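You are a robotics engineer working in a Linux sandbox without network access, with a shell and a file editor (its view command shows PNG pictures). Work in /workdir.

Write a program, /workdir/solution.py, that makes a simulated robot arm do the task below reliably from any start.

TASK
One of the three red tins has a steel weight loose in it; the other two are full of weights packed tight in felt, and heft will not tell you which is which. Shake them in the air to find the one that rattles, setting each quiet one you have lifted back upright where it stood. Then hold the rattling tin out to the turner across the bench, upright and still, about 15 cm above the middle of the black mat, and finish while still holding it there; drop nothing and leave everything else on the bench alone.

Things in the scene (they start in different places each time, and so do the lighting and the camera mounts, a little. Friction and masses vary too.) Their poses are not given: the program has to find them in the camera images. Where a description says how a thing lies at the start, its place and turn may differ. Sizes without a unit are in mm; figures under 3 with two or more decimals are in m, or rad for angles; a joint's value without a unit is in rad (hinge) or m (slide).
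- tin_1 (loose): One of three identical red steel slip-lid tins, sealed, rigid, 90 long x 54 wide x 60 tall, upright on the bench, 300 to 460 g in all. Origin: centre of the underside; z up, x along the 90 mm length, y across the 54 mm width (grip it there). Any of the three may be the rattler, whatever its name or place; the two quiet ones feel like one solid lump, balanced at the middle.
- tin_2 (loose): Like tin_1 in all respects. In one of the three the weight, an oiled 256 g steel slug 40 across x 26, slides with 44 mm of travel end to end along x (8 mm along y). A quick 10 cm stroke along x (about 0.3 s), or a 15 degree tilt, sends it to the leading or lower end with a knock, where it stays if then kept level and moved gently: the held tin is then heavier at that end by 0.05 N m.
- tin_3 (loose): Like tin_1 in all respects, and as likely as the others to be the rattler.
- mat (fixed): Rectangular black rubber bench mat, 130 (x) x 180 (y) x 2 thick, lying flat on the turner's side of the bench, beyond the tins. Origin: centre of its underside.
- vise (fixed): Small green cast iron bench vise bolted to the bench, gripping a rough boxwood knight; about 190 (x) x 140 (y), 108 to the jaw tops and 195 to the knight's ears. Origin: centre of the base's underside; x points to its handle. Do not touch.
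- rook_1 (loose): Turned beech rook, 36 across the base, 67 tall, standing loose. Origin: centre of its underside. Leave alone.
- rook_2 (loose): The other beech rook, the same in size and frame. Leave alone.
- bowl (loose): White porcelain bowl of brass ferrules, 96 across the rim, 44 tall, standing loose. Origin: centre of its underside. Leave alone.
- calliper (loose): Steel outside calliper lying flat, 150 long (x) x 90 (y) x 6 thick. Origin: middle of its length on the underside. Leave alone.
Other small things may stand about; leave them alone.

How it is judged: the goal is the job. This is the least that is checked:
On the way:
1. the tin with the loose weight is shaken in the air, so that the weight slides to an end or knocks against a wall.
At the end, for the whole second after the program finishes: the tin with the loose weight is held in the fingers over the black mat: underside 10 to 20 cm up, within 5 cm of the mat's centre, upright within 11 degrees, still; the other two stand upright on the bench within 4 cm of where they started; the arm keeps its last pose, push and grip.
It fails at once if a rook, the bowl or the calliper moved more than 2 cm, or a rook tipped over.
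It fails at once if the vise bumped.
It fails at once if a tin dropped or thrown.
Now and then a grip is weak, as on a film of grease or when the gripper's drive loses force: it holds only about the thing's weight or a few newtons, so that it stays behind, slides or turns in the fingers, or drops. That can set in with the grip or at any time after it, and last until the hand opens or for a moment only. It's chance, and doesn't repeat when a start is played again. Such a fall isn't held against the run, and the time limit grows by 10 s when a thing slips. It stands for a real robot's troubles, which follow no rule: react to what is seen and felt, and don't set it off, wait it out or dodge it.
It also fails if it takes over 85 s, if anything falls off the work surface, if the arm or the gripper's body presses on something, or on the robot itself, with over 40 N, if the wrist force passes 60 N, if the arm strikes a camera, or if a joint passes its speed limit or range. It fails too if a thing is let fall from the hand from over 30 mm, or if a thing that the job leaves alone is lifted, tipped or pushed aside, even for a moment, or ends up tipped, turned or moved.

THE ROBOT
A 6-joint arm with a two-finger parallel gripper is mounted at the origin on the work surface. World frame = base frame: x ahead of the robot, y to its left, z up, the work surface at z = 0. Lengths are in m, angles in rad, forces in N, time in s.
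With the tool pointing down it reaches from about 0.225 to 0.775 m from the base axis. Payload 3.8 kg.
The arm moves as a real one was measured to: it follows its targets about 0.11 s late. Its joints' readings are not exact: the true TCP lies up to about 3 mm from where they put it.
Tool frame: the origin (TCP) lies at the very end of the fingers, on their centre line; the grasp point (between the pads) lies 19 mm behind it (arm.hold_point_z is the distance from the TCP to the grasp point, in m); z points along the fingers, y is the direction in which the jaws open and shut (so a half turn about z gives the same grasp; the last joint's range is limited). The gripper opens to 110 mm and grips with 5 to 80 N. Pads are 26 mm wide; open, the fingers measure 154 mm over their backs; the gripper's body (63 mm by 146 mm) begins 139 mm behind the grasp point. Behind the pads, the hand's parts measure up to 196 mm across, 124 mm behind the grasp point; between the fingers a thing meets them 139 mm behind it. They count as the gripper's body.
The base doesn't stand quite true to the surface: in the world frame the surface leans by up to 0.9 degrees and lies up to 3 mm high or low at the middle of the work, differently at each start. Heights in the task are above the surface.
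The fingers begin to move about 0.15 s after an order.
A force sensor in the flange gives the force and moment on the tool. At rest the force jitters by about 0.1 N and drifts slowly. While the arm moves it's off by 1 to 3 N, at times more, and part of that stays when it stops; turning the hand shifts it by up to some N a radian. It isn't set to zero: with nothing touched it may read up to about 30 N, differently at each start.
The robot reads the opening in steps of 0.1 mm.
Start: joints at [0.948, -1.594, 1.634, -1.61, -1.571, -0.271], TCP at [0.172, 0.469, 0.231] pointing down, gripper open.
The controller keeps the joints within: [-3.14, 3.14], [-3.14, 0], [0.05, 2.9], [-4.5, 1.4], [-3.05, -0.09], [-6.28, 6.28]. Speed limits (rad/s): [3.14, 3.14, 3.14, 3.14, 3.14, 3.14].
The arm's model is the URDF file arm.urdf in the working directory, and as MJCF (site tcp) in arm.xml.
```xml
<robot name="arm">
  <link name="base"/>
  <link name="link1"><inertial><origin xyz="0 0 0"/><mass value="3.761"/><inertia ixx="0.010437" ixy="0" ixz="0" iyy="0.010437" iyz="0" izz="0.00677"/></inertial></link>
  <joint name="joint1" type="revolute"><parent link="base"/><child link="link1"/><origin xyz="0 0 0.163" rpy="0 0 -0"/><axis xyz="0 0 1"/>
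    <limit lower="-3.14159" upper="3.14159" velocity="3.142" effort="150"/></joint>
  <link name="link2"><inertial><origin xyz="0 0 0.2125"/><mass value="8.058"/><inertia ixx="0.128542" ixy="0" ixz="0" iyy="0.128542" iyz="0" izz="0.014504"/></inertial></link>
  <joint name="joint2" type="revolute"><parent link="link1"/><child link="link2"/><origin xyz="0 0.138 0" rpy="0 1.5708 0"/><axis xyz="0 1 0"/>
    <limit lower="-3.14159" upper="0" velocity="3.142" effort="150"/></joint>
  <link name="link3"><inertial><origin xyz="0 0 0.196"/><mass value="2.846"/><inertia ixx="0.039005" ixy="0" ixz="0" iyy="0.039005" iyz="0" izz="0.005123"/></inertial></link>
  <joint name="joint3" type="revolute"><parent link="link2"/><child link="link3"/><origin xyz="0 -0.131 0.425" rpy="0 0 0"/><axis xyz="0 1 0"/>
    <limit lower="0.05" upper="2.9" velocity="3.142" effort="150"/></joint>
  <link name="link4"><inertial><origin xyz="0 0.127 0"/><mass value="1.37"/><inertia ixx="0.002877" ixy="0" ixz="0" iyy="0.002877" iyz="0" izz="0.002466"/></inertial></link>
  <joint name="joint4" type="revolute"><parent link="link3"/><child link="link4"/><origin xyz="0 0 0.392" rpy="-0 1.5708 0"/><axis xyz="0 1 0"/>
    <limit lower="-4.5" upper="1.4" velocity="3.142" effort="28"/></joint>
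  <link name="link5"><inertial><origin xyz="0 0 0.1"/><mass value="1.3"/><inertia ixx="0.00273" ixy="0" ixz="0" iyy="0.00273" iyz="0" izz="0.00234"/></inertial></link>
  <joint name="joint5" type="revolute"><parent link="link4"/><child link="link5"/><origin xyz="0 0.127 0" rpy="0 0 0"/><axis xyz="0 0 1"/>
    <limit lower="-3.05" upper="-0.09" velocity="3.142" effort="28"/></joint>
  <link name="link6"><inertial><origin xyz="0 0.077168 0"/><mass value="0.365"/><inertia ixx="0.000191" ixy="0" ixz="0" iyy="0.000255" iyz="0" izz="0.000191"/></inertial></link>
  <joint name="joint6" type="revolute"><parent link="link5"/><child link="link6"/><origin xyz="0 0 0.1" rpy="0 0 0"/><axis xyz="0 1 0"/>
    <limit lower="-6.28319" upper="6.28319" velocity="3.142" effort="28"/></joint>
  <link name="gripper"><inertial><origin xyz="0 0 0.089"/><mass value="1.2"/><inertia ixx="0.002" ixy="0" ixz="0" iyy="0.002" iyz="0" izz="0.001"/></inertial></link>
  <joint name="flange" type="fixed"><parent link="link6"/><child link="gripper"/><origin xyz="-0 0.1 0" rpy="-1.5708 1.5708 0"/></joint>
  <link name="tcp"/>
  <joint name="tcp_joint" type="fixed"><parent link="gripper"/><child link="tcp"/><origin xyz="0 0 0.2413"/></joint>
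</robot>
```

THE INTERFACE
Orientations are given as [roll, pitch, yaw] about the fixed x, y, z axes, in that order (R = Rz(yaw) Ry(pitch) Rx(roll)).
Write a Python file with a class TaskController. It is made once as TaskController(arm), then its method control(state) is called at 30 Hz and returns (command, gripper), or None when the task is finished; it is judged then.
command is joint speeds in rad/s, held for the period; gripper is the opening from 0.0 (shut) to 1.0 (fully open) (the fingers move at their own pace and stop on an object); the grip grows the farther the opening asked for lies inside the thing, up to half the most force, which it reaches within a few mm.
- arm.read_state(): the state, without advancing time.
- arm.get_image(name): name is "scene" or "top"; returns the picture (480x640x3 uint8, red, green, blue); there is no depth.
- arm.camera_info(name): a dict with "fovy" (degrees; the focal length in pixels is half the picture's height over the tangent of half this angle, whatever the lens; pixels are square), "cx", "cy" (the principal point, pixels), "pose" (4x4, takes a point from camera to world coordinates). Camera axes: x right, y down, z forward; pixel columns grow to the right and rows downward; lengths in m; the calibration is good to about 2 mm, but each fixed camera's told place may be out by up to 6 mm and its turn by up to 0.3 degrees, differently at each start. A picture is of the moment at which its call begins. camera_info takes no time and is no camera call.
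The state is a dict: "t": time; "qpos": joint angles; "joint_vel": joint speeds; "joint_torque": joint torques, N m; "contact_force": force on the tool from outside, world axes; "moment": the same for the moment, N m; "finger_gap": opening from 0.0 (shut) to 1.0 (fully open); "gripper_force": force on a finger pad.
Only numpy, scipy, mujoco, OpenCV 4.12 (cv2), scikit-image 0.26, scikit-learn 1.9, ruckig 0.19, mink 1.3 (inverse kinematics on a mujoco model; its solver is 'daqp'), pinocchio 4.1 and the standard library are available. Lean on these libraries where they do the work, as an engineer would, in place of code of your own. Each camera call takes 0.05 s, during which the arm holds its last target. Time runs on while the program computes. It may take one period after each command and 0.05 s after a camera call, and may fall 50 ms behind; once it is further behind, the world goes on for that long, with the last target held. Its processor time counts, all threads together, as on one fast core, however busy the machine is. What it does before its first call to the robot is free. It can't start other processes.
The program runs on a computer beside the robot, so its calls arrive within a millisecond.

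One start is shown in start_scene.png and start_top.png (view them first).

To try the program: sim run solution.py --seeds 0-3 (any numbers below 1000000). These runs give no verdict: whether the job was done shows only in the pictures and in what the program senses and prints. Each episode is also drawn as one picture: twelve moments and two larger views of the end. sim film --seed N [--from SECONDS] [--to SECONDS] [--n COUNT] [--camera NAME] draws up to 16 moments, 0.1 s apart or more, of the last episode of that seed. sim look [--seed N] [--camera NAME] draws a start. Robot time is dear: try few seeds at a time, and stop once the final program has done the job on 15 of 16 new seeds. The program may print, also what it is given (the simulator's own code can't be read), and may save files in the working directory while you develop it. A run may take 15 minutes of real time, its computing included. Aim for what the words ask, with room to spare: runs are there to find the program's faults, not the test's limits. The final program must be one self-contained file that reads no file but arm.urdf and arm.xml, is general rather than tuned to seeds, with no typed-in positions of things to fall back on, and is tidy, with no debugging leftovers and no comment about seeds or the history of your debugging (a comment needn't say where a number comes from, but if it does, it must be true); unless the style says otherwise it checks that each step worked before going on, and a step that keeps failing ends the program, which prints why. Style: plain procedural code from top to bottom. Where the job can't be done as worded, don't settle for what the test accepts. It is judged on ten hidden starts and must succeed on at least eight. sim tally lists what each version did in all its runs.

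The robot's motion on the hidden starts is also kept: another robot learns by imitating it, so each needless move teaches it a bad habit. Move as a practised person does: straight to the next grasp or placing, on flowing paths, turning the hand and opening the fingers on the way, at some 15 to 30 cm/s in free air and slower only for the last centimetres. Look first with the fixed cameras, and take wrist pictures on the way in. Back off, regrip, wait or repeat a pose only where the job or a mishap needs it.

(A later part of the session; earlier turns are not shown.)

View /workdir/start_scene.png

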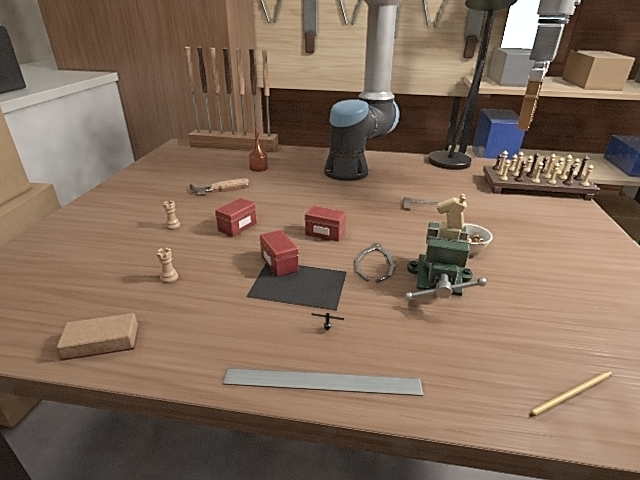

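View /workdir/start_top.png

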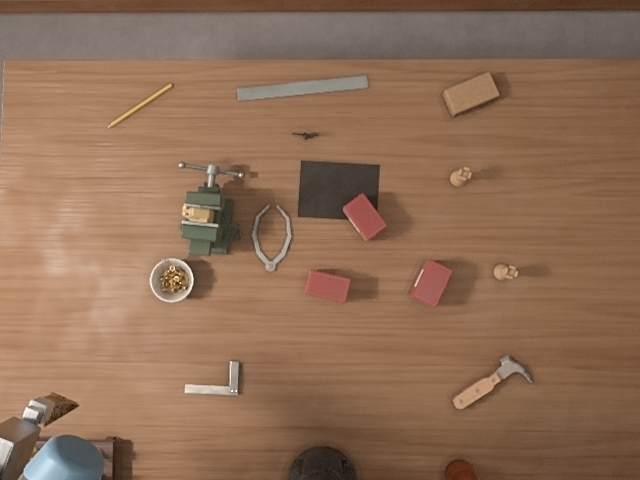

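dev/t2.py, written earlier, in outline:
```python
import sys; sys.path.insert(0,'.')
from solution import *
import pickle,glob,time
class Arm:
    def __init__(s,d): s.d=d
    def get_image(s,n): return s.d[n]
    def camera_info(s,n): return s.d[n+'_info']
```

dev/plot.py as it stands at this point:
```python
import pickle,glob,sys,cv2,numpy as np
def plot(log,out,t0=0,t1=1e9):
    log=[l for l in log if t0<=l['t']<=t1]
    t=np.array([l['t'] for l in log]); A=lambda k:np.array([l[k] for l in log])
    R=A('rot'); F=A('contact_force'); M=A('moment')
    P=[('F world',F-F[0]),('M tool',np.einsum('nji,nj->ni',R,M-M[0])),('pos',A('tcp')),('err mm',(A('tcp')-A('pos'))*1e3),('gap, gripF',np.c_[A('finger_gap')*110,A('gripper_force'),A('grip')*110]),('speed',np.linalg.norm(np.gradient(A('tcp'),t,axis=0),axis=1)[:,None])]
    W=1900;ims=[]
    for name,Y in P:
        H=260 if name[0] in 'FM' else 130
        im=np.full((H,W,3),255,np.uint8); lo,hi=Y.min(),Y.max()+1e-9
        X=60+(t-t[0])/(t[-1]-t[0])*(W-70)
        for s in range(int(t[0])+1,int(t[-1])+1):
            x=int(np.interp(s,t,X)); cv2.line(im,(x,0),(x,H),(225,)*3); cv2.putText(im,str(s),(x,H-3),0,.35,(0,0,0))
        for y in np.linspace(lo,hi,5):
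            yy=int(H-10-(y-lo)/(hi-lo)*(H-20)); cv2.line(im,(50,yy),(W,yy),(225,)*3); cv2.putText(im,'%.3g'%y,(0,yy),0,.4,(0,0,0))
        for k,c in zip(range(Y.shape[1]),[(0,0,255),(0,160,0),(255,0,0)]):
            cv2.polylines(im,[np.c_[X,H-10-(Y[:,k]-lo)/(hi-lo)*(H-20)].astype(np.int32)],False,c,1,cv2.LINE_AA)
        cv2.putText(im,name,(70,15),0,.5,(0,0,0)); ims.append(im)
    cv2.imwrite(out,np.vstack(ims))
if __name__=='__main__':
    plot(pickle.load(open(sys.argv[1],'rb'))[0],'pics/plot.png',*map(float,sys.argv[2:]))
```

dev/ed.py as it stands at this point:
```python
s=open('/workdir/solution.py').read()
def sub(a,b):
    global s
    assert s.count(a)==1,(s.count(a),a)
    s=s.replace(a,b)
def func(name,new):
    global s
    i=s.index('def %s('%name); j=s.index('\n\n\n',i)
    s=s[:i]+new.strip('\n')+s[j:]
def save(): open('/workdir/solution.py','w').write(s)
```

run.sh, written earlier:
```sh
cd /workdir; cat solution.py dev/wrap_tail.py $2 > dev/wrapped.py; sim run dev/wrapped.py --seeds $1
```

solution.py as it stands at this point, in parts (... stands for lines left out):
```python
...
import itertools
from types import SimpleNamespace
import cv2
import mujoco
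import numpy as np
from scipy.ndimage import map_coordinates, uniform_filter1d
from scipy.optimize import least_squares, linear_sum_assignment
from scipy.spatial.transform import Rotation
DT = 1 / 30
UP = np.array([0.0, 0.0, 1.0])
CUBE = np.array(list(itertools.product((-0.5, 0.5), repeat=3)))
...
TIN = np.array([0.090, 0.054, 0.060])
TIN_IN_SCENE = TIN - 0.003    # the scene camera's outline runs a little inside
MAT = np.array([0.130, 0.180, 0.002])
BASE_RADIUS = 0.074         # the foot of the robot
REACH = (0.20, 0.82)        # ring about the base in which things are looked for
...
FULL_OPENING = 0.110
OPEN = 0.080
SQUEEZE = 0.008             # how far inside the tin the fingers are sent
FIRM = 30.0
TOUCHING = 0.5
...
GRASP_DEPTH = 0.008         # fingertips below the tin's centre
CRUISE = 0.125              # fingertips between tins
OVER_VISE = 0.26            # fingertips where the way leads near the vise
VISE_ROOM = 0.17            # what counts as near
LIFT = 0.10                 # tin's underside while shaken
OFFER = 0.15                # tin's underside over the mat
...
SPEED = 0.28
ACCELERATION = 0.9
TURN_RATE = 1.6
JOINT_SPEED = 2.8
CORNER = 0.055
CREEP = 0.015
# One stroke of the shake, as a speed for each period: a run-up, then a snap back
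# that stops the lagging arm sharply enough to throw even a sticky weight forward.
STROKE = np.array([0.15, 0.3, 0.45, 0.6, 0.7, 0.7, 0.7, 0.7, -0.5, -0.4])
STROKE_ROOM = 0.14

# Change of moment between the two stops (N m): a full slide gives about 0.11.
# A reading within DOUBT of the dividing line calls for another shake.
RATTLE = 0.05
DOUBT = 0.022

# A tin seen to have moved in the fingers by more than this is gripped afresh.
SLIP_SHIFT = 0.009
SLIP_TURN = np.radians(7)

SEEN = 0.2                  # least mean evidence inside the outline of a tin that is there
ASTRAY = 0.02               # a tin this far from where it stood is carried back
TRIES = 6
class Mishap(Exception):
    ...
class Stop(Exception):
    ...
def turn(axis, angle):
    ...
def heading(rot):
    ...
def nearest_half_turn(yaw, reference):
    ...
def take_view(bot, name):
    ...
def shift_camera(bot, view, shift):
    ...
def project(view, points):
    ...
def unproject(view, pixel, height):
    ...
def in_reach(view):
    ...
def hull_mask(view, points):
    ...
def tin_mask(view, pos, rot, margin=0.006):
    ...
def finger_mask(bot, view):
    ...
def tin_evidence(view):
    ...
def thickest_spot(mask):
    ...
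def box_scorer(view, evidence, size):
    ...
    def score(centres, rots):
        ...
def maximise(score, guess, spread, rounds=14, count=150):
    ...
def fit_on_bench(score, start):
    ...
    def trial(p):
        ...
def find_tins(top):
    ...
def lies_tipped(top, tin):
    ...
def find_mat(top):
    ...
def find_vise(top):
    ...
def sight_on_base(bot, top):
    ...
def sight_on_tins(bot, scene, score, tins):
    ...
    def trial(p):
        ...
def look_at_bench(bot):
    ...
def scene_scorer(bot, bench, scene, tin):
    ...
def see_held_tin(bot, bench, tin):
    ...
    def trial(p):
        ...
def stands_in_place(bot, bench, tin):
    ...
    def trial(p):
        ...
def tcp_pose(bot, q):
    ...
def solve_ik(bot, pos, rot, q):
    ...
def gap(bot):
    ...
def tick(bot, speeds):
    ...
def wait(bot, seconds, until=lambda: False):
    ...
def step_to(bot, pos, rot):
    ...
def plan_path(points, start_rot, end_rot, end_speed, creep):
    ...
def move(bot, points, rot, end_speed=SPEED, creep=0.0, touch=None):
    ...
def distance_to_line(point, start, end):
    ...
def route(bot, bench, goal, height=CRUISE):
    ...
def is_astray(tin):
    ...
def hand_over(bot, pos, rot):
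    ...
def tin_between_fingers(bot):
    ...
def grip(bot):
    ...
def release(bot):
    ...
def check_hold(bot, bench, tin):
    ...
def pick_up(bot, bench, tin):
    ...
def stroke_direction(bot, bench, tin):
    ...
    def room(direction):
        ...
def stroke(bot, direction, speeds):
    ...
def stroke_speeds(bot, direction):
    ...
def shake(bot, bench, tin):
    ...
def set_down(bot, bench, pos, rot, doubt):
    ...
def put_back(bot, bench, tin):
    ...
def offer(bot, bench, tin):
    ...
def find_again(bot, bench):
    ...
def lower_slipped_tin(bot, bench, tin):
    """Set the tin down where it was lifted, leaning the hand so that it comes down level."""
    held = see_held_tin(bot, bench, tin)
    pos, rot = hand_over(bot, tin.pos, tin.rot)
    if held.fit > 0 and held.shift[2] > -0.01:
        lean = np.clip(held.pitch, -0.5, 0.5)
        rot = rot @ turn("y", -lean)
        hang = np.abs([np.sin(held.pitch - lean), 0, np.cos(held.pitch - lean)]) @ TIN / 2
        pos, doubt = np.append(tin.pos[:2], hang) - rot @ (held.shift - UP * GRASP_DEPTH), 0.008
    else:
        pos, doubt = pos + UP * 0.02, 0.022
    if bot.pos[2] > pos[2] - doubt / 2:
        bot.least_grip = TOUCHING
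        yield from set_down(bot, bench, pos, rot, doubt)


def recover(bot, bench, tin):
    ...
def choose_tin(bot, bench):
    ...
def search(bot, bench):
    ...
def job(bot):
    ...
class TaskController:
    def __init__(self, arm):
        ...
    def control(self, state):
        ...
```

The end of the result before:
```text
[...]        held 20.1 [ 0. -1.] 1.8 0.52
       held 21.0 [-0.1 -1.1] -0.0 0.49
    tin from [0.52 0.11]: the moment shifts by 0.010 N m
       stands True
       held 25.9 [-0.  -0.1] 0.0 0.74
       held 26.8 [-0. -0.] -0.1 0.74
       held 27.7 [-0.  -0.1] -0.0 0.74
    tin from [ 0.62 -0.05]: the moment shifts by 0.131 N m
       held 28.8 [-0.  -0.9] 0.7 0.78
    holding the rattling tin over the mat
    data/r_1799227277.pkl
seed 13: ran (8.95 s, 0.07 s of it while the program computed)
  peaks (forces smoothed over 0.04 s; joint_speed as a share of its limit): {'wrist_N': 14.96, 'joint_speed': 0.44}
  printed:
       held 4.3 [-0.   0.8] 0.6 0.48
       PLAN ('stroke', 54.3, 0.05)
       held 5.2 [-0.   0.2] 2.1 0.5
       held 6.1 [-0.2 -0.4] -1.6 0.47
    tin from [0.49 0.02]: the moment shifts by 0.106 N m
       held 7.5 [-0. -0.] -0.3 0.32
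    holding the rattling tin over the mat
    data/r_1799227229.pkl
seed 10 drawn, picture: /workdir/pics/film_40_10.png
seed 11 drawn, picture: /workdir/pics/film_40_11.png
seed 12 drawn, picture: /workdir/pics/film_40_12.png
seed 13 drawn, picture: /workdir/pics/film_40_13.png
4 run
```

```bash
cd /workdir; cat dev/x_weak.py > dev/x1.py; echo "MODES=[('carry',53.62,.3),('carry',53.55,99),('carry',53.68,.2)]" >> dev/x1.py; sh dev/run.sh 5-7 dev/x1.py
```

```text
seed 5: ran (16.86 s, 0.06 s of it while the program computed)
  peaks (forces smoothed over 0.04 s; joint_speed as a share of its limit): {'wrist_N': 14.33, 'joint_speed': 0.47}
  printed:
    2.8 s: the fingers lost their hold
       stands True
       held 4.7 [-0.1 -0.5] -2.1 0.52
       PLAN ('carry', 53.62, 0.3)
       held 5.6 [-0.3 -0.1] -0.0 0.52
       held 6.5 [-0.1 -0.1] -2.0 0.52
    tin from [0.37 0.2 ]: the moment shifts by 0.082 N m
    6.9 s: the fingers lost their hold
       held 7.1 [-2.2  2.3] -7.3 0.51
       stands False
       found [[4.0, 12.0, 0.0], [-0.0, -1.0, 0.0], [-0.0, 0.0, 0.0]]
       held 13.4 [-0.  -0.3] 0.5 0.52
       held 15.4 [-1.8 -0.1] -0.0 0.52
    holding the rattling tin over the mat
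    data/r_1799227331.pkl
seed 6: ran (14.35 s)
  peaks (forces smoothed over 0.04 s; joint_speed as a share of its limit): {'wrist_N': 15.21, 'joint_speed': 0.49}
  printed:
       held 3.9 [-0.2 -0.3] -0.9 0.49
       PLAN ('carry', 53.68, 0.2)
       held 4.8 [-0.5 -0.3] -0.6 0.33
       held 5.7 [-0.  -0.9] 0.5 0.5
    tin from [0.47 0.12]: the moment shifts by 0.071 N m
       held 6.6 [-0.5 -0. ] -0.6 0.32
       held 7.5 [-0.1 -0.8] 0.4 0.5
    tin from [0.47 0.12]: the moment shifts by 0.102 N m
    7.9 s: the fingers lost their hold
       held 8.0 [1.3 7.6] 16.8 0.43
       stands True
       held 11.2 [-0. -0.] -1.3 0.49
       held 12.9 [-0.  0.] -0.4 0.44
    holding the rattling tin over the mat
    data/r_1799227328.pkl
seed 7: ran (13.48 s, 0.07 s of it while the program computed)
  peaks (forces smoothed over 0.04 s; joint_speed as a share of its limit): {'wrist_N': 14.76, 'joint_speed': 0.61}
  printed:
       held 4.3 [-0.6 -0.9] 0.2 0.62
       PLAN ('carry', 53.55, 99)
       held 5.2 [-0.   0.6] 0.0 0.49
       held 6.1 [-0.8 -0.2] 0.7 0.62
    tin from [0.57 0.09]: the moment shifts by 0.099 N m
    6.5 s: the fingers lost their hold
       held 6.7 [-0.  -0.7] -0.0 0.46
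       stands True
       held 10.4 [-0.2 -1.1] 0.0 0.62
       held 12.0 [ 0. -0.] 1.1 0.55
    holding the rattling tin over the mat
    data/r_1799227320.pkl
seed 5 drawn, picture: /workdir/pics/film_43_5.png
seed 6 drawn, picture: /workdir/pics/film_43_6.png
seed 7 drawn, picture: /workdir/pics/film_43_7.png
3 run
```

```bash
cd /workdir; python - <<'E'
import pickle,numpy as np,cv2,sys
sys.path.insert(0,'dev')
from t2 import *
rows=[]
for f,t0,t1 in (('331',6.8,9.5),('328',7.8,11.5)):
    log,pics,info=pickle.load(open(f'data/r_1799227{f}.pkl','rb'))
    bot=TaskController(Arm(dict(top=pics[0][2],scene=pics[1][2],state=pics[0][1],top_info=info['top'],scene_info=info['scene']))).bot; v=take_view(bot,'scene'); o=[]
    for n,st,im in pics:
        if n=='scene' and st['t']>t0 and len(o)<4:
            u=project(v,tcp_pose(bot,st['qpos'])[0]).astype(int); o.append(cv2.resize(im[u[1]-70:u[1]+40,u[0]-55:u[0]+55,::-1],None,fx=4,fy=4)); print(st['t'])
    rows.append(np.hstack(o))
cv2.imwrite('pics/z.png',np.vstack(rows))
E
python dev/plot.py data/r_1799227331.pkl 6 14
```

View /workdir/pics/z.png

View /workdir/pics/plot.png

```text
7.0583
8.5417
12.4417
13.3583
8.0333
9.25
10.2667
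11.1833
```

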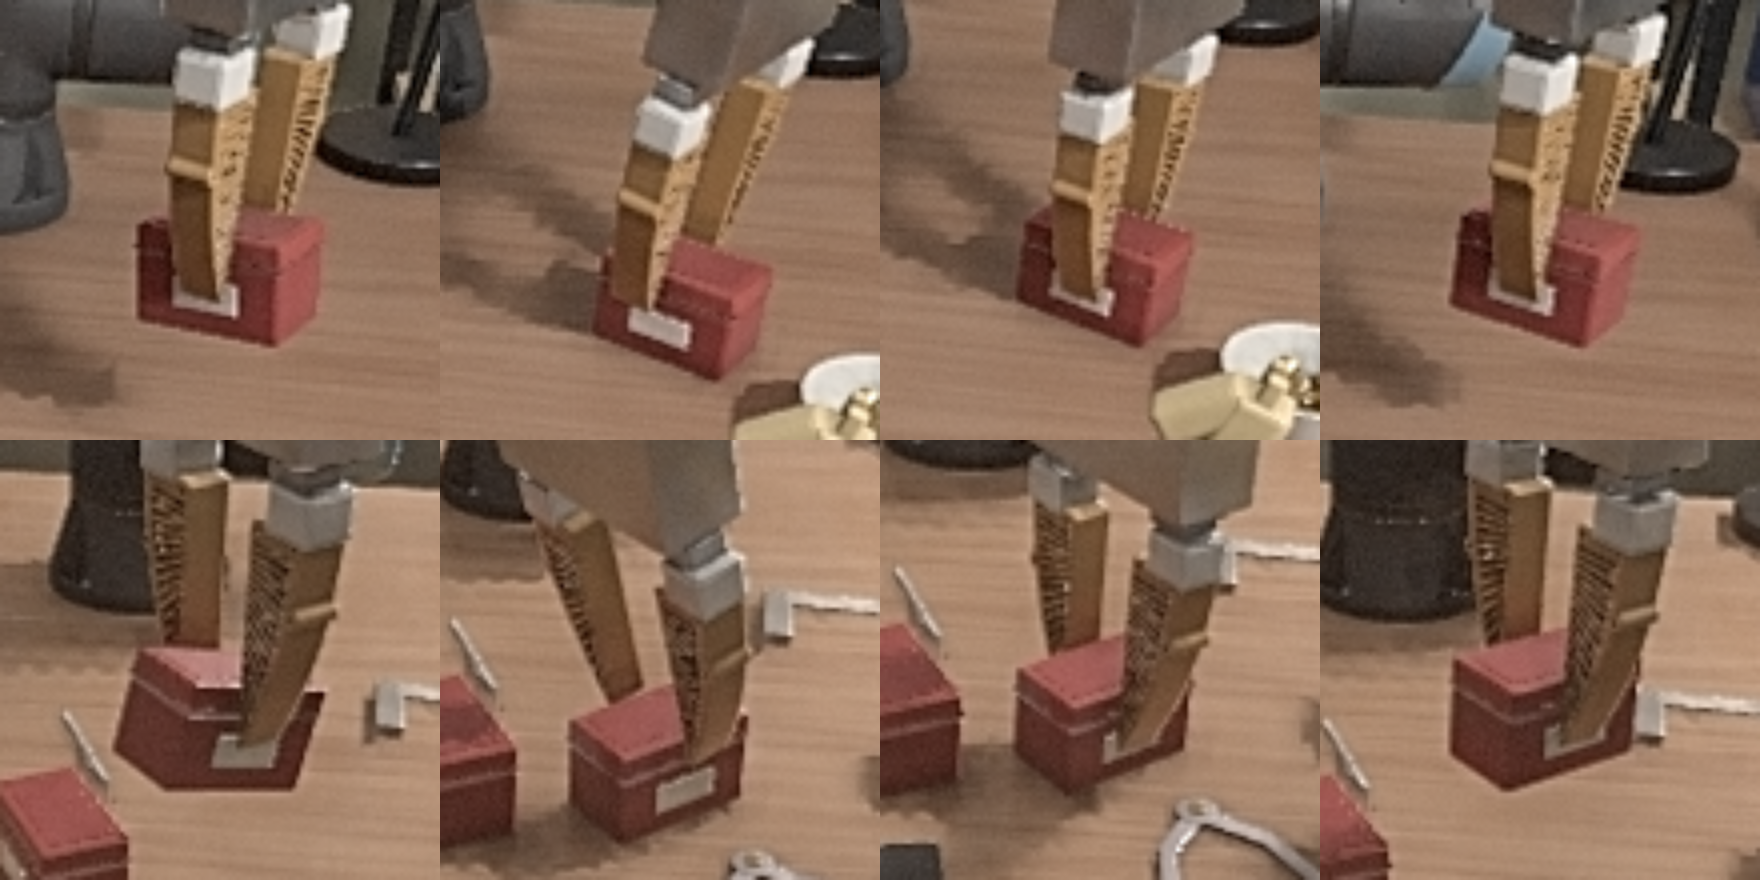

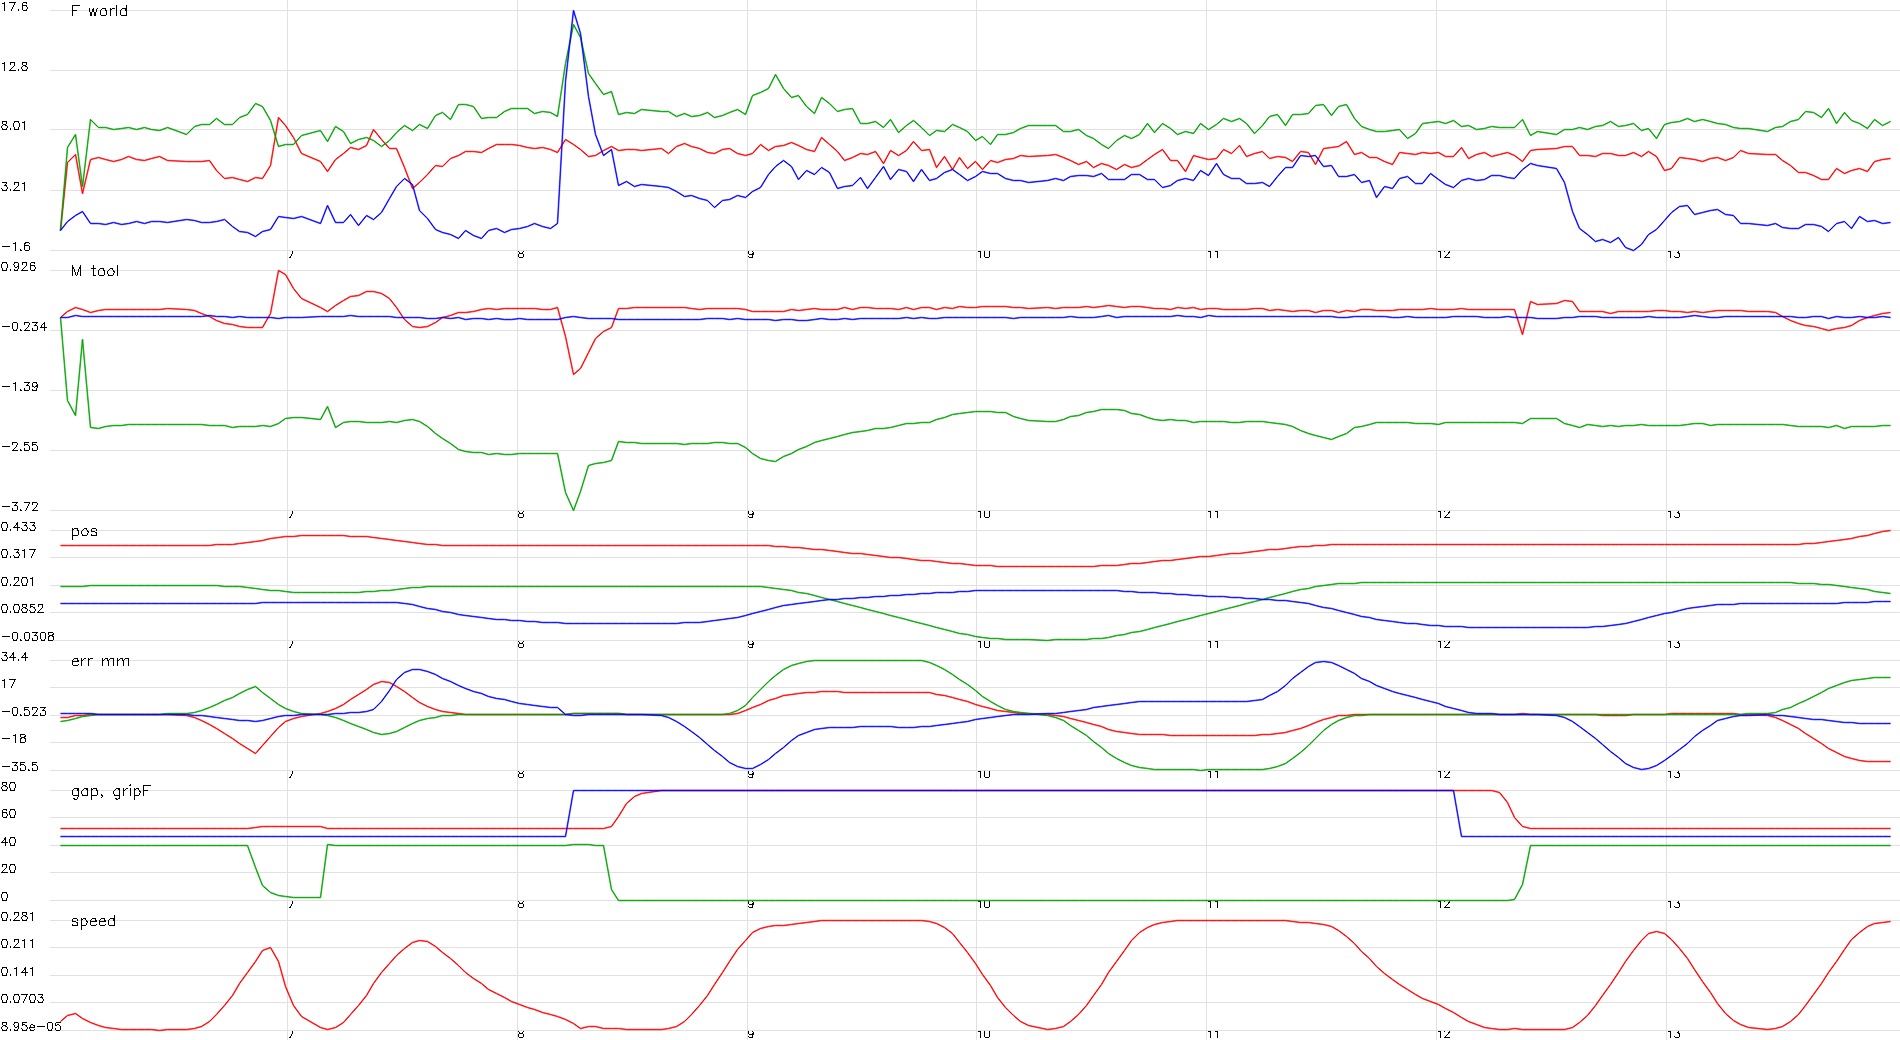

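```bash
cd /workdir; python - <<'E'
import sys; sys.path.insert(0,'dev')
from ed import *
sub("RATTLE = 0.05\n","RATTLE = 0.055\n")
sub("UP * GRASP_DEPTH), 0.008","UP * GRASP_DEPTH), 0.010")
save()
E
cat solution.py; awk 'length>115' solution.py
```

```text
"""Find the tin that rattles and hold it out over the black mat.

The tins, the mat and the vise are located with the fixed cameras. Each tin in
turn is lifted and shaken along its length, one stroke out and one back. A loose
weight ends each stroke at the leading end, so the wrist moment differs between
the two stops; a quiet tin reads the same at both and is put back.

The job is written as generators that yield one arm command per control period.
"""
import itertools
from types import SimpleNamespace

import cv2
import mujoco
import numpy as np
from scipy.ndimage import map_coordinates, uniform_filter1d
from scipy.optimize import least_squares, linear_sum_assignment
from scipy.spatial.transform import Rotation

DT = 1 / 30
UP = np.array([0.0, 0.0, 1.0])
CUBE = np.array(list(itertools.product((-0.5, 0.5), repeat=3)))

# Sizes of things (m).
TIN = np.array([0.090, 0.054, 0.060])
TIN_IN_SCENE = TIN - 0.003    # the scene camera's outline runs a little inside
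MAT = np.array([0.130, 0.180, 0.002])
BASE_RADIUS = 0.074         # the foot of the robot
REACH = (0.20, 0.82)        # ring about the base in which things are looked for

# Gripper openings (m) and pad forces (N).
FULL_OPENING = 0.110
OPEN = 0.080
SQUEEZE = 0.008             # how far inside the tin the fingers are sent
FIRM = 30.0
TOUCHING = 0.5

# Heights (m).
GRASP_DEPTH = 0.008         # fingertips below the tin's centre
CRUISE = 0.125              # fingertips between tins
OVER_VISE = 0.26            # fingertips where the way leads near the vise
VISE_ROOM = 0.17            # what counts as near
LIFT = 0.10                 # tin's underside while shaken
OFFER = 0.15                # tin's underside over the mat

# Motion (m, rad, s).
SPEED = 0.28
ACCELERATION = 0.9
TURN_RATE = 1.6
JOINT_SPEED = 2.8
CORNER = 0.055
CREEP = 0.015

# One stroke of the shake, as a speed for each period: a run-up, then a snap back
# that stops the lagging arm sharply enough to throw even a sticky weight forward.
STROKE = np.array([0.15, 0.3, 0.45, 0.6, 0.7, 0.7, 0.7, 0.7, -0.5, -0.4])
STROKE_ROOM = 0.14

# Change of moment between the two stops (N m): a full slide gives about 0.11.
# A reading within DOUBT of the dividing line calls for another shake.
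RATTLE = 0.055
DOUBT = 0.022

# A tin seen to have moved in the fingers by more than this is gripped afresh.
SLIP_SHIFT = 0.009
SLIP_TURN = np.radians(7)

SEEN = 0.2                  # least mean evidence inside the outline of a tin that is there
ASTRAY = 0.02               # a tin this far from where it stood is carried back
TRIES = 6


class Mishap(Exception):
    """A step went wrong in a way that a fresh grip may mend."""


class Stop(Exception):
    """The job cannot go on."""


def turn(axis, angle):
    """Rotation matrix, or stack of them, about 'x', 'y' or 'z'."""
    return Rotation.from_rotvec(np.multiply.outer(angle, np.eye(3)["xyz".index(axis)])).as_matrix()


def heading(rot):
    return np.arctan2(rot[1, 0], rot[0, 0])


def nearest_half_turn(yaw, reference):
    return reference + (yaw - reference + np.pi / 2) % np.pi - np.pi / 2


# ---------------------------------------------------------------- cameras

def take_view(bot, name):
    """A picture with its calibration and a map of how red (or green, if negative) it is."""
    image = bot.arm.get_image(name).astype(np.float32)
    info = bot.arm.camera_info(name)
    pose = np.array(info["pose"])
    r, g, b = cv2.split(image)
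    red = (r - 2 * g + b) / (r + 15) * (r > 0.8 * b)
    return SimpleNamespace(
        name=name, r=r, g=g, b=b, red=cv2.medianBlur(red, 3),
        axes=pose[:3, :3], eye=pose[:3, 3] + bot.camera_shift[name],
        centre=np.array([info["cx"], info["cy"]]),
        focal=image.shape[0] / 2 / np.tan(np.radians(info["fovy"]) / 2))


def shift_camera(bot, view, shift):
    view.eye = view.eye + shift
    bot.camera_shift[view.name] = bot.camera_shift[view.name] + shift


def project(view, points):
    local = (points - view.eye) @ view.axes
    return view.centre + view.focal * local[..., :2] / local[..., 2:]


def unproject(view, pixel, height):
    ray = view.axes @ np.append((pixel - view.centre) / view.focal, 1)
    return view.eye + ray * (height - view.eye[2]) / ray[2]


def in_reach(view):
    """Mask of the part of the bench ahead of the base that the arm can work on."""
    angles = np.linspace(-1.0, 1.0, 30)
    arc = np.c_[np.cos(angles), np.sin(angles), np.zeros(30)]
    outline = project(view, np.r_[REACH[0] * arc, REACH[1] * arc[::-1]])
    return cv2.fillPoly(np.zeros(view.r.shape, np.uint8), [outline.astype(np.int32)], 1) > 0


def hull_mask(view, points):
    hull = cv2.convexHull(np.round(project(view, points)).astype(np.int32))
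    return cv2.fillConvexPoly(np.zeros(view.r.shape, np.uint8), hull, 1) > 0


def tin_mask(view, pos, rot, margin=0.006):
    return hull_mask(view, pos + (CUBE * (TIN + margin)) @ rot.T)


def finger_mask(bot, view):
    """Mask of the two wedge-shaped fingers, with a margin."""
    pos, rot = tcp_pose(bot, bot.state["qpos"])
    wedge = np.array([(x, gap(bot) / 2 + y, z) for x in (-0.017, 0.017)
                      for y, z in ((-0.002, 0.005), (0.008, 0.005), (-0.002, -0.11), (0.045, -0.11))])
    return hull_mask(view, pos + wedge @ rot.T) | hull_mask(view, pos + wedge * [1, -1, 1] @ rot.T)


def tin_evidence(view):
    """Per pixel: positive for red paint, zero for grey (it may be a label), else negative."""
    evidence = np.clip((view.red - 0.16) / 0.08, -0.6, 1)
    return np.where(view.b > 0.8 * view.r, np.maximum(evidence, 0), evidence)


def thickest_spot(mask):
    """Middle pixel and half width of the thickest blob in a mask."""
    depth = cv2.distanceTransform(mask.astype(np.uint8), cv2.DIST_L2, 3)
    _, labels, _, middles = cv2.connectedComponentsWithStats((depth >= 0.7 * depth.max()).astype(np.uint8))
    return middles[labels.flat[depth.argmax()]], depth.max()


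def box_scorer(view, evidence, size):
    """Make a function that sums the evidence inside a box's outline, for many poses at once.

    By Green's theorem this is the integral of the rows' running sums around the
    outline, which consists of the edges between a visible face and a hidden one.
    """
    running = np.cumsum(evidence, axis=1, dtype=np.float32)
    faces = np.array([(s * np.eye(3)[i], t * np.eye(3)[(i + 1) % 3])
                      for i in range(3) for s in (-1, 1) for t in (-1, 1)])
    along = np.cross(faces[:, 0], faces[:, 1])
    ends = np.stack([faces.sum(1) - along, faces.sum(1) + along], 1) * size / 2
    steps = (np.arange(16)[:, None] + 0.5) / 16

    def score(centres, rots):
        eye = np.einsum("nji,nj->ni", rots, view.eye - centres) / size
        visible = (np.einsum("efi,ni->nef", faces, eye) > 0.5).astype(float)
        sense = visible[..., 1] - visible[..., 0]
        box, edge = np.nonzero(sense)
        pixels = project(view, centres[box, None] + ends[edge] @ rots[box].transpose(0, 2, 1))
        span = pixels[:, 1:] - pixels[:, :1]
        samples = (pixels[:, :1] + steps * span - [0.5, 0]).astype(np.float32)
        values = cv2.remap(running, samples, None, cv2.INTER_LINEAR, borderMode=cv2.BORDER_REPLICATE)
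        return np.bincount(box, sense[box, edge] * values.mean(1) * span[:, 0, 1], len(centres))

    return score


def maximise(score, guess, spread, rounds=14, count=150):
    """Cross-entropy search over a score that takes many trials at once."""
    rng = np.random.default_rng(0)
    best, spread = np.array(guess, float), np.array(spread, float)
    for _ in range(rounds):
        trials = np.r_[[best], best + spread * rng.standard_normal((count, len(best)))]
        values = score(trials)
        elite = trials[np.argsort(-values)[:count // 10]]
        best, spread = elite[0], 0.4 * spread + 0.6 * elite.std(0)
    return best, values.max()


def fit_on_bench(score, start):
    """Centre and rotation of an upright box resting near start."""
    def trial(p):
        return score(np.c_[p[:, :2], np.full(len(p), start[2])], turn("z", p[:, 2]))

    sweep = np.c_[np.tile(start[:2], (24, 1)), np.arange(24) * np.pi / 24]
    (x, y, yaw), _ = maximise(trial, sweep[trial(sweep).argmax()], [0.007, 0.007, 0.2])
    return np.array([x, y, start[2]]), turn("z", yaw)


def find_tins(top):
    """Centres and rotations of the three tins, from above."""
    evidence = np.where(in_reach(top), tin_evidence(top), -1)
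    poses = []
    for _ in range(3):
        pixel, half_width = thickest_spot(evidence > 0)
        if half_width < 6:
            raise Stop(f"only {len(poses)} of the three tins can be seen")
        start = unproject(top, pixel, 0.75 * TIN[2]) * [1, 1, 0] + UP * TIN[2] / 2
        pos, rot = fit_on_bench(box_scorer(top, evidence, TIN), start)
        evidence[tin_mask(top, pos, rot)] = 0
        poses.append((pos, rot))
    return poses


def lies_tipped(top, tin):
    """Whether a whole red lid is missing: a tin on its side shows a label, one on end is short."""
    lid = hull_mask(top, tin.pos + UP * TIN[2] / 2 + (CUBE * (TIN - 0.01) * [1, 1, 0]) @ tin.rot.T)
    return np.mean(tin_evidence(top)[lid] > 0) < 0.92


def find_mat(top):
    reach = in_reach(top)
    dark = top.r < 0.62 * np.median(top.r[reach])
    black = reach & dark & (top.r < 1.35 * top.b) & (top.red > -0.06)
    pixel, half_width = thickest_spot(black)
    if half_width < 10:
        raise Stop("the mat cannot be seen")
    evidence = np.where(black, 1, np.where(top.red > 0.16, 0, -0.5))
    return fit_on_bench(box_scorer(top, evidence, MAT), unproject(top, pixel, MAT[2] / 2))[0]


def find_vise(top):
    green = ((top.red < -0.08) & (top.g > top.r)).astype(np.uint8)
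    green = cv2.morphologyEx(green, cv2.MORPH_OPEN, np.ones((3, 3)))
    green = cv2.morphologyEx(green, cv2.MORPH_CLOSE, np.ones((21, 21)))
    count, _, stats, middles = cv2.connectedComponentsWithStats(green)
    if count < 2:
        raise Stop("the vise cannot be seen")
    return unproject(top, middles[1 + stats[1:, cv2.CC_STAT_AREA].argmax()], 0.07)


def sight_on_base(bot, top):
    """Trim the top camera's place so that it sees the robot's dark foot centred on the origin."""
    angles, radii = np.linspace(-0.9, 0.9, 41), BASE_RADIUS + np.linspace(-0.022, 0.022, 89)
    spokes = np.c_[np.cos(angles), np.sin(angles), np.zeros(41)]
    pixels = project(top, spokes[:, None] * radii[:, None])
    brightness = map_coordinates(top.r, [pixels[..., 1], pixels[..., 0]], order=1, cval=np.nan)
    rise = np.nan_to_num(brightness[:, 6:] - brightness[:, :-6])
    rim = (spokes[:, :2] * radii[rise.argmax(1) + 3, None])[rise.max(1) > 10]
    if len(rim) < 20:
        return
    fit = least_squares(lambda centre: np.linalg.norm(rim - centre, axis=1) - BASE_RADIUS,
                        [0, 0], loss="soft_l1", f_scale=0.0005)
    if np.median(np.abs(fit.fun)) < 0.002:
        shift_camera(bot, top, -np.append(fit.x, 0))


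def sight_on_tins(bot, scene, score, tins):
    """Trim the scene camera's place so that it sees these tins where they are known to be."""
    centres, rots = np.array([tin.pos for tin in tins]), np.array([tin.rot for tin in tins])
    across = scene.axes[:, :2].T

    def trial(p):
        moved = (centres + (p @ across)[:, None]).reshape(-1, 3)
        return score(moved, np.tile(rots, (len(p), 1, 1))).reshape(len(p), -1).mean(1) - np.abs(p).sum(1)

    mismatch, fit = maximise(trial, [0, 0], [0.005, 0.005], rounds=6, count=80)
    if fit > 0:
        shift_camera(bot, scene, -mismatch @ across)


def look_at_bench(bot):
    top, scene = take_view(bot, "top"), take_view(bot, "scene")
    sight_on_base(bot, top)
    tins = [SimpleNamespace(pos=pos, rot=rot, home=(pos, rot), rattles=None, sag=0.0, mishaps=0)
            for pos, rot in find_tins(top)]
    sight_on_tins(bot, scene, box_scorer(scene, tin_evidence(scene), TIN_IN_SCENE), tins)
    clutter = scene.red > 0.14
    for tin in tins:
        clutter &= ~tin_mask(scene, tin.pos, tin.rot, 0.02)
    return SimpleNamespace(tins=tins, mat=find_mat(top), vise=find_vise(top), clutter=clutter)


def scene_scorer(bot, bench, scene, tin):
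    """Make a function that scores poses of one tin in a scene picture.

    The score is the evidence inside the outline, as a share of its area, less SEEN
    for the part of it that can be judged: positive unless the picture speaks
    against the pose. Other red things, the fingers and the vise count for nothing.
    """
    evidence = tin_evidence(scene)
    vise = hull_mask(scene, np.append(bench.vise[:2], 0.1) + CUBE * [0.1, 0.1, 0.2])
    ignored = bench.clutter | ((finger_mask(bot, scene) | vise) & (evidence < 0))
    for other in bench.tins:
        if other is not tin:
            ignored |= tin_mask(scene, other.pos, other.rot, 0.008)
    score = box_scorer(scene, np.where(ignored, 0, evidence - SEEN), TIN_IN_SCENE)
    area = box_scorer(scene, np.ones_like(evidence), TIN_IN_SCENE)
    return lambda centres, rots: score(centres, rots) / area(centres[:1], rots[:1])


def see_held_tin(bot, bench, tin):
    """Where the tin lies in the fingers: centre in the tool frame, turn about the jaw axis, fit."""
    pos, rot = tcp_pose(bot, bot.state["qpos"])
    score = scene_scorer(bot, bench, take_view(bot, "scene"), tin)

    def trial(p):
        offsets = np.c_[p[:, 0], np.zeros(len(p)), p[:, 1] - GRASP_DEPTH]
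        fit = score(pos + offsets @ rot.T, rot @ turn("y", p[:, 2]))
        return fit - np.abs(p) @ [3.0, 1.0, 0.07]

    (x, z, pitch), fit = maximise(trial, [0, 0, 0], [0.012, 0.015, 0.4])
    return SimpleNamespace(shift=np.array([x, 0, z]), pitch=pitch, fit=fit)


def stands_in_place(bot, bench, tin):
    """Whether the scene camera sees the tin standing where it was last known to be."""
    score = scene_scorer(bot, bench, take_view(bot, "scene"), tin)

    def trial(p):
        fit = score(tin.pos + np.c_[p[:, :2], np.zeros(len(p))], turn("z", p[:, 2]) @ tin.rot)
        return fit - np.abs(p) @ [2.0, 2.0, 0.1]

    (x, y, yaw), fit = maximise(trial, [0, 0, 0], [0.008, 0.008, 0.15])
    return fit > 0 and np.hypot(x, y) < 0.009 and abs(yaw) < 0.2


# ---------------------------------------------------------------- motion

def tcp_pose(bot, q):
    bot.data.qpos[:] = q
    mujoco.mj_kinematics(bot.model, bot.data)
    site = bot.data.site("tcp")
    return site.xpos.copy(), site.xmat.reshape(3, 3).copy()


def solve_ik(bot, pos, rot, q):
    """Newton steps from nearby joint angles."""
    jacobian = np.zeros((6, 6))
    for _ in range(3):
        at, facing = tcp_pose(bot, q)
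        mujoco.mj_comPos(bot.model, bot.data)
        mujoco.mj_jacSite(bot.model, bot.data, jacobian[:3], jacobian[3:], bot.data.site("tcp").id)
        q = q + np.linalg.solve(jacobian, np.r_[pos - at, Rotation.from_matrix(rot @ facing.T).as_rotvec()])
    return q


def gap(bot):
    return bot.state["finger_gap"] * FULL_OPENING


def tick(bot, speeds):
    """Send one command, and keep watch on the grip while a tin is carried."""
    bot.q = bot.q + speeds * DT
    bot.pos, bot.rot = tcp_pose(bot, bot.q)
    yield speeds, bot.opening / FULL_OPENING
    bot.weak_ticks = bot.weak_ticks + 1 if bot.state["gripper_force"] < bot.least_grip else 0
    if bot.weak_ticks >= 2:
        raise Mishap("the fingers lost their hold")


def wait(bot, seconds, until=lambda: False):
    """Stand still for a time, or until a condition is met; returns whether it was."""
    for _ in range(round(seconds / DT)):
        yield from tick(bot, np.zeros(6))
        if until():
            return True
    return False


def step_to(bot, pos, rot):
    """Move the arm's target to a nearby pose, in one period if the joints allow."""
    change = solve_ik(bot, pos, rot, bot.q) - bot.q
    low, high = bot.model.jnt_range.T
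    if np.abs(change).max() > 0.3 or np.any(bot.q + change < low + 0.05) or np.any(bot.q + change > high - 0.05):
        raise Stop("the way leads out of the arm's reach")
    periods = max(1, int(np.ceil(np.abs(change).max() / (JOINT_SPEED * DT))))
    for _ in range(periods):
        yield from tick(bot, change / (periods * DT))


def plan_path(points, start_rot, end_rot, end_speed, creep):
    """Poses, one per period, along a line through points with its corners rounded.

    The hand turns between the first and last corner's straight runs. The path
    slows to end_speed by the time only the distance creep remains.
    """
    line = [points[0]]
    u = np.linspace(0, 1, 20)[:, None]
    for before, corner, after in zip(points, points[1:], points[2:]):
        arms = [(p - corner) * min(CORNER / max(np.linalg.norm(p - corner), 1e-6), 0.5) for p in (before, after)]
        line.extend(corner + arms[0] * (1 - u) ** 2 + arms[1] * u ** 2)
    line = np.array(line + [points[-1]])
    arc = np.r_[0, np.cumsum(np.linalg.norm(np.diff(line, axis=0), axis=1) + 1e-6)]
    s = np.linspace(0, arc[-1], 300)
    left = s[-1] - s

    twist = Rotation.from_matrix(end_rot @ start_rot.T).as_rotvec()
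    straight = min(0.05, s[-1] / 4)
    share = np.clip((s - straight) / (s[-1] - 2 * straight), 0, 1)
    share = share ** 2 * (3 - 2 * share)

    speed = np.minimum(SPEED, end_speed + 3.5 * np.maximum(left - creep, 0))
    speed = np.minimum(speed, TURN_RATE / (np.linalg.norm(twist) * np.gradient(share, s) + 1e-6))
    speed[[0, -1]] = 0
    speed = np.sqrt(np.min(speed ** 2 + 2 * ACCELERATION * np.abs(s[:, None] - s), axis=1))
    times = np.r_[0, np.cumsum(2 * s[1] / (speed[1:] + speed[:-1]))]
    travelled = uniform_filter1d(np.interp(np.arange(0, times[-1] + 2 * DT, DT), times, s), 3, mode="nearest")

    positions = np.transpose([np.interp(travelled, arc, line[:, axis]) for axis in range(3)])
    rots = Rotation.from_rotvec(np.outer(np.interp(travelled, s, share), twist)).as_matrix() @ start_rot
    return zip(positions, rots)


def move(bot, points, rot, end_speed=SPEED, creep=0.0, touch=None):
    """Follow a path. Halts and returns True if something bears on the hand.

    That is a large force anywhere, or an upward one of over touch near the end.
    """
    start_force = bot.state["contact_force"]
    for pos, facing in plan_path([bot.pos, *points], bot.rot, rot, end_speed, creep):
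        yield from step_to(bot, pos, facing)
        force = bot.state["contact_force"] - start_force
        near_end = np.linalg.norm(pos - points[-1]) < creep + 0.01
        if np.linalg.norm(force) > 18 or (touch and near_end and force[2] > touch):
            yield from step_to(bot, *tcp_pose(bot, bot.state["qpos"]))
            return True
    return False


def distance_to_line(point, start, end):
    """Distance over the bench from a point to a line segment."""
    span, offset = (end - start)[:2], (point - start)[:2]
    return np.linalg.norm(offset - span * np.clip(offset @ span / (span @ span + 1e-9), 0, 1))


def route(bot, bench, goal, height=CRUISE):
    """Waypoints to a goal: straight down if it lies below, else over whatever stands between."""
    if np.linalg.norm((goal - bot.pos)[:2]) < 0.025:
        return [goal]
    if distance_to_line(bench.vise, bot.pos, goal) < VISE_ROOM:
        height = OVER_VISE
    over = [np.append(p[:2], height) for p in (bot.pos, goal) if p[2] < height - 0.02]
    return over + [goal]


# ---------------------------------------------------------------- steps of the job

def is_astray(tin):
    return np.linalg.norm(tin.pos - tin.home[0]) > ASTRAY


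def hand_over(bot, pos, rot):
    """Tool pose that holds an upright tin at this pose, with the least turn of the hand."""
    yaw = nearest_half_turn(heading(rot), heading(bot.rot))
    return pos - UP * GRASP_DEPTH, turn("z", yaw) @ turn("x", np.pi)


def tin_between_fingers(bot):
    return -0.005 < gap(bot) - TIN[1] < 0.002 and bot.state["gripper_force"] > TOUCHING


def grip(bot):
    bot.opening = TIN[1] - SQUEEZE
    firm = yield from wait(bot, 0.7, until=lambda: bot.state["gripper_force"] > FIRM)
    yield from wait(bot, DT)
    if not tin_between_fingers(bot):
        raise Mishap("the fingers did not close on the tin")
    if not firm:
        raise Mishap("the grip is weak")
    bot.least_grip = FIRM


def release(bot):
    bot.least_grip = -np.inf
    bot.opening = OPEN
    if not (yield from wait(bot, 1.5, until=lambda: gap(bot) > OPEN - 0.010)):
        raise Stop("the fingers do not open")


def check_hold(bot, bench, tin):
    held = see_held_tin(bot, bench, tin)
    if held.fit < -0.05 or np.linalg.norm(held.shift) > SLIP_SHIFT or abs(held.pitch) > SLIP_TURN:
        raise Mishap("the tin moved in the fingers")
    tin.sag = max(held.shift[2], 0) + abs(held.pitch) * TIN[0] / 2


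def pick_up(bot, bench, tin):
    """Grip the tin and lift it. One that has strayed may have close neighbours: feel the way in."""
    pos, rot = hand_over(bot, tin.pos, tin.rot)
    bot.opening = OPEN
    manner = dict(end_speed=0.03, creep=0.045, touch=6.0) if is_astray(tin) else dict(end_speed=0.04)
    if (yield from move(bot, route(bot, bench, pos), rot, **manner)):
        raise Mishap("the hand met something on its way to the tin")
    yield from grip(bot)
    scene = take_view(bot, "scene")
    sight_on_tins(bot, scene, scene_scorer(bot, bench, scene, tin), [tin])
    if (yield from move(bot, [pos + UP * LIFT], rot)):
        raise Mishap("the tin caught on something")
    yield from wait(bot, 0.1)
    check_hold(bot, bench, tin)


def stroke_direction(bot, bench, tin):
    """The way along the tin that keeps clearest of the vise, the other tins and the reach's ends."""
    def room(direction):
        end = bot.pos + STROKE_ROOM * direction
        radius = np.linalg.norm(end[:2])
        others = [np.linalg.norm((other.pos - end)[:2]) for other in bench.tins if other is not tin]
        needed = min(np.linalg.norm((bench.vise - end)[:2]) - 0.22, 0.70 - radius, radius - 0.30, 0)
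        return 10 * needed + min(others)

    return max((bot.rot[:, 0], -bot.rot[:, 0]), key=room)


def stroke(bot, direction, speeds):
    """One quick stroke; returns the moment once the arm has settled."""
    start, rot = bot.pos, bot.rot
    for distance in np.cumsum(speeds) * DT:
        yield from step_to(bot, start + direction * distance, rot)
    yield from wait(bot, 0.33)
    moments = []
    for _ in range(5):
        yield from wait(bot, DT)
        moments.append(bot.state["moment"])
    return np.mean(moments, axis=0)


def stroke_speeds(bot, direction):
    """The stroke, slowed if need be to what the joints allow."""
    along = np.linspace(0, STROKE_ROOM, 6)
    joints = [solve_ik(bot, bot.pos + direction * distance, bot.rot, bot.q) for distance in along]
    radians_per_metre = np.abs(np.diff(joints, axis=0)).max() / along[1]
    return STROKE * min(1, 0.93 * JOINT_SPEED / (radians_per_metre * STROKE.max()))


def shake(bot, bench, tin):
    """Shake the held tin; returns whether its weight went along with the strokes."""
    direction = stroke_direction(bot, bench, tin)
    speeds = stroke_speeds(bot, direction)
    shifts = []
    while len(shifts) < 3:
        out = yield from stroke(bot, direction, speeds)
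        check_hold(bot, bench, tin)
        back = yield from stroke(bot, -direction, speeds)
        check_hold(bot, bench, tin)
        shifts.append((out - back) @ np.cross(direction, -UP))
        print(f"tin from {tin.home[0][:2].round(2)}: the moment shifts by {shifts[-1]:.3f} N m")
        if abs(np.mean(shifts) - RATTLE) > DOUBT / len(shifts):
            break
    return bool(np.mean(shifts) > RATTLE)


def set_down(bot, bench, pos, rot, doubt):
    """Lower the hand to a pose, known to within doubt in height, until the bench takes the tin."""
    points = route(bot, bench, pos - UP * doubt)
    touched = yield from move(bot, points, rot, end_speed=CREEP, creep=2 * doubt + 0.003, touch=3.0)
    if touched and bot.pos[2] > pos[2] + 0.03:
        raise Stop("the tin met something before it reached the bench")
    yield from release(bot)


def put_back(bot, bench, tin):
    """Stand the tin where it stood. If it was lifted elsewhere, the height there is less sure."""
    doubt = 0.006 if is_astray(tin) else 0.0005
    if is_astray(tin):
        tin.pos, tin.rot = tin.home
    pos, rot = hand_over(bot, tin.pos, tin.rot)
    yield from set_down(bot, bench, pos + UP * tin.sag / 2, rot, doubt + tin.sag / 2)
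    if not stands_in_place(bot, bench, tin):
        raise Mishap("the tin is not seen standing in its place")


def offer(bot, bench, tin):
    goal = bench.mat + UP * (OFFER + TIN[2] / 2 - GRASP_DEPTH)
    if (yield from move(bot, route(bot, bench, goal), bot.rot, end_speed=0.08)):
        raise Mishap("the hand met something on its way to the mat")
    yield from wait(bot, 0.3)
    check_hold(bot, bench, tin)
    yield from wait(bot, DT)


def find_again(bot, bench):
    """Draw the arm back from under the top camera and see where the tins are now."""
    bearing = np.arctan2(bot.pos[1], bot.pos[0])
    bearing -= np.copysign(0.6, bearing)
    aside = np.array([0.28 * np.cos(bearing), 0.28 * np.sin(bearing), 0.18])
    level = turn("z", heading(bot.rot)) @ turn("x", np.pi)
    if (yield from move(bot, route(bot, bench, aside), level)):
        raise Stop("the hand met something while drawing back")
    yield from wait(bot, 0.1)
    top = take_view(bot, "top")
    poses = find_tins(top)
    cost = [[np.linalg.norm(tin.pos - pos) ** 0.5 for pos, _ in poses] for tin in bench.tins]
    for tin, index in zip(bench.tins, linear_sum_assignment(cost)[1]):
        tin.pos, tin.rot = poses[index]
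        if is_astray(tin) and lies_tipped(top, tin):
            raise Stop("a tin has fallen over")


def lower_slipped_tin(bot, bench, tin):
    """Set the tin down where it was lifted, leaning the hand so that it comes down level."""
    held = see_held_tin(bot, bench, tin)
    pos, rot = hand_over(bot, tin.pos, tin.rot)
    if held.fit > 0 and held.shift[2] > -0.01:
        lean = np.clip(held.pitch, -0.5, 0.5)
        rot = rot @ turn("y", -lean)
        hang = np.abs([np.sin(held.pitch - lean), 0, np.cos(held.pitch - lean)]) @ TIN / 2
        pos, doubt = np.append(tin.pos[:2], hang) - rot @ (held.shift - UP * GRASP_DEPTH), 0.010
    else:
        pos, doubt = pos + UP * 0.02, 0.022
    if bot.pos[2] > pos[2] - doubt / 2:
        bot.least_grip = TOUCHING
        yield from set_down(bot, bench, pos, rot, doubt)


def recover(bot, bench, tin):
    """After a mishap, get the tin standing free on the bench at a known place."""
    bot.least_grip = -np.inf
    height = max(bot.pos[2], tcp_pose(bot, bot.state["qpos"])[0][2])
    yield from step_to(bot, np.append(bot.pos[:2], height), bot.rot)
    yield from wait(bot, 0.15)
    if tin_between_fingers(bot) and bot.pos[2] > tin.pos[2]:
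        yield from lower_slipped_tin(bot, bench, tin)
    yield from release(bot)
    if not stands_in_place(bot, bench, tin):
        yield from find_again(bot, bench)


def choose_tin(bot, bench):
    """A tin that a fall has left astray comes first, then the rattler, then the nearest untried."""
    waiting = [tin for tin in bench.tins if tin.rattles is not False or is_astray(tin)]
    return min(waiting, default=None, key=lambda tin: (
        tin.rattles or not is_astray(tin), not tin.rattles, np.linalg.norm(tin.pos - bot.pos)))


def search(bot, bench):
    """Try the tins in turn; returns whether it ends with the rattler held over the mat."""
    for tin in bench.tins:
        tin.rattles = None
    in_trouble = False
    while True:
        try:
            if in_trouble:
                yield from recover(bot, bench, tin)
                in_trouble = False
            tin = choose_tin(bot, bench)
            if tin is None:
                return False
            yield from pick_up(bot, bench, tin)
            if tin.rattles is None:
                tin.rattles = yield from shake(bot, bench, tin)
            if tin.rattles:
                yield from offer(bot, bench, tin)
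                return True
            yield from put_back(bot, bench, tin)
        except Mishap as mishap:
            print(f"{bot.state['t']:.1f} s: {mishap}")
            in_trouble = True
            tin.mishaps += 1
            if tin.mishaps >= TRIES:
                raise Stop(f"a tin could not be handled in {TRIES} tries")


def job(bot):
    try:
        bench = look_at_bench(bot)
        for _ in range(2):
            if (yield from search(bot, bench)):
                print("holding the rattling tin over the mat")
                return
        raise Stop("no tin rattled, though each was shaken twice")
    except Stop as reason:
        print(f"stopped: {reason}")


class TaskController:
    def __init__(self, arm):
        model = mujoco.MjModel.from_xml_path("arm.xml")
        bot = SimpleNamespace(
            arm=arm, model=model, data=mujoco.MjData(model), state=arm.read_state(),
            opening=FULL_OPENING, least_grip=-np.inf, weak_ticks=0,
            camera_shift={"top": np.zeros(3), "scene": np.zeros(3)})
        bot.q = np.array(bot.state["qpos"])
        bot.pos, bot.rot = tcp_pose(bot, bot.q)
        self.bot = bot
        self.commands = job(bot)

    def control(self, state):
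        self.bot.state = state
        return next(self.commands, None)
```

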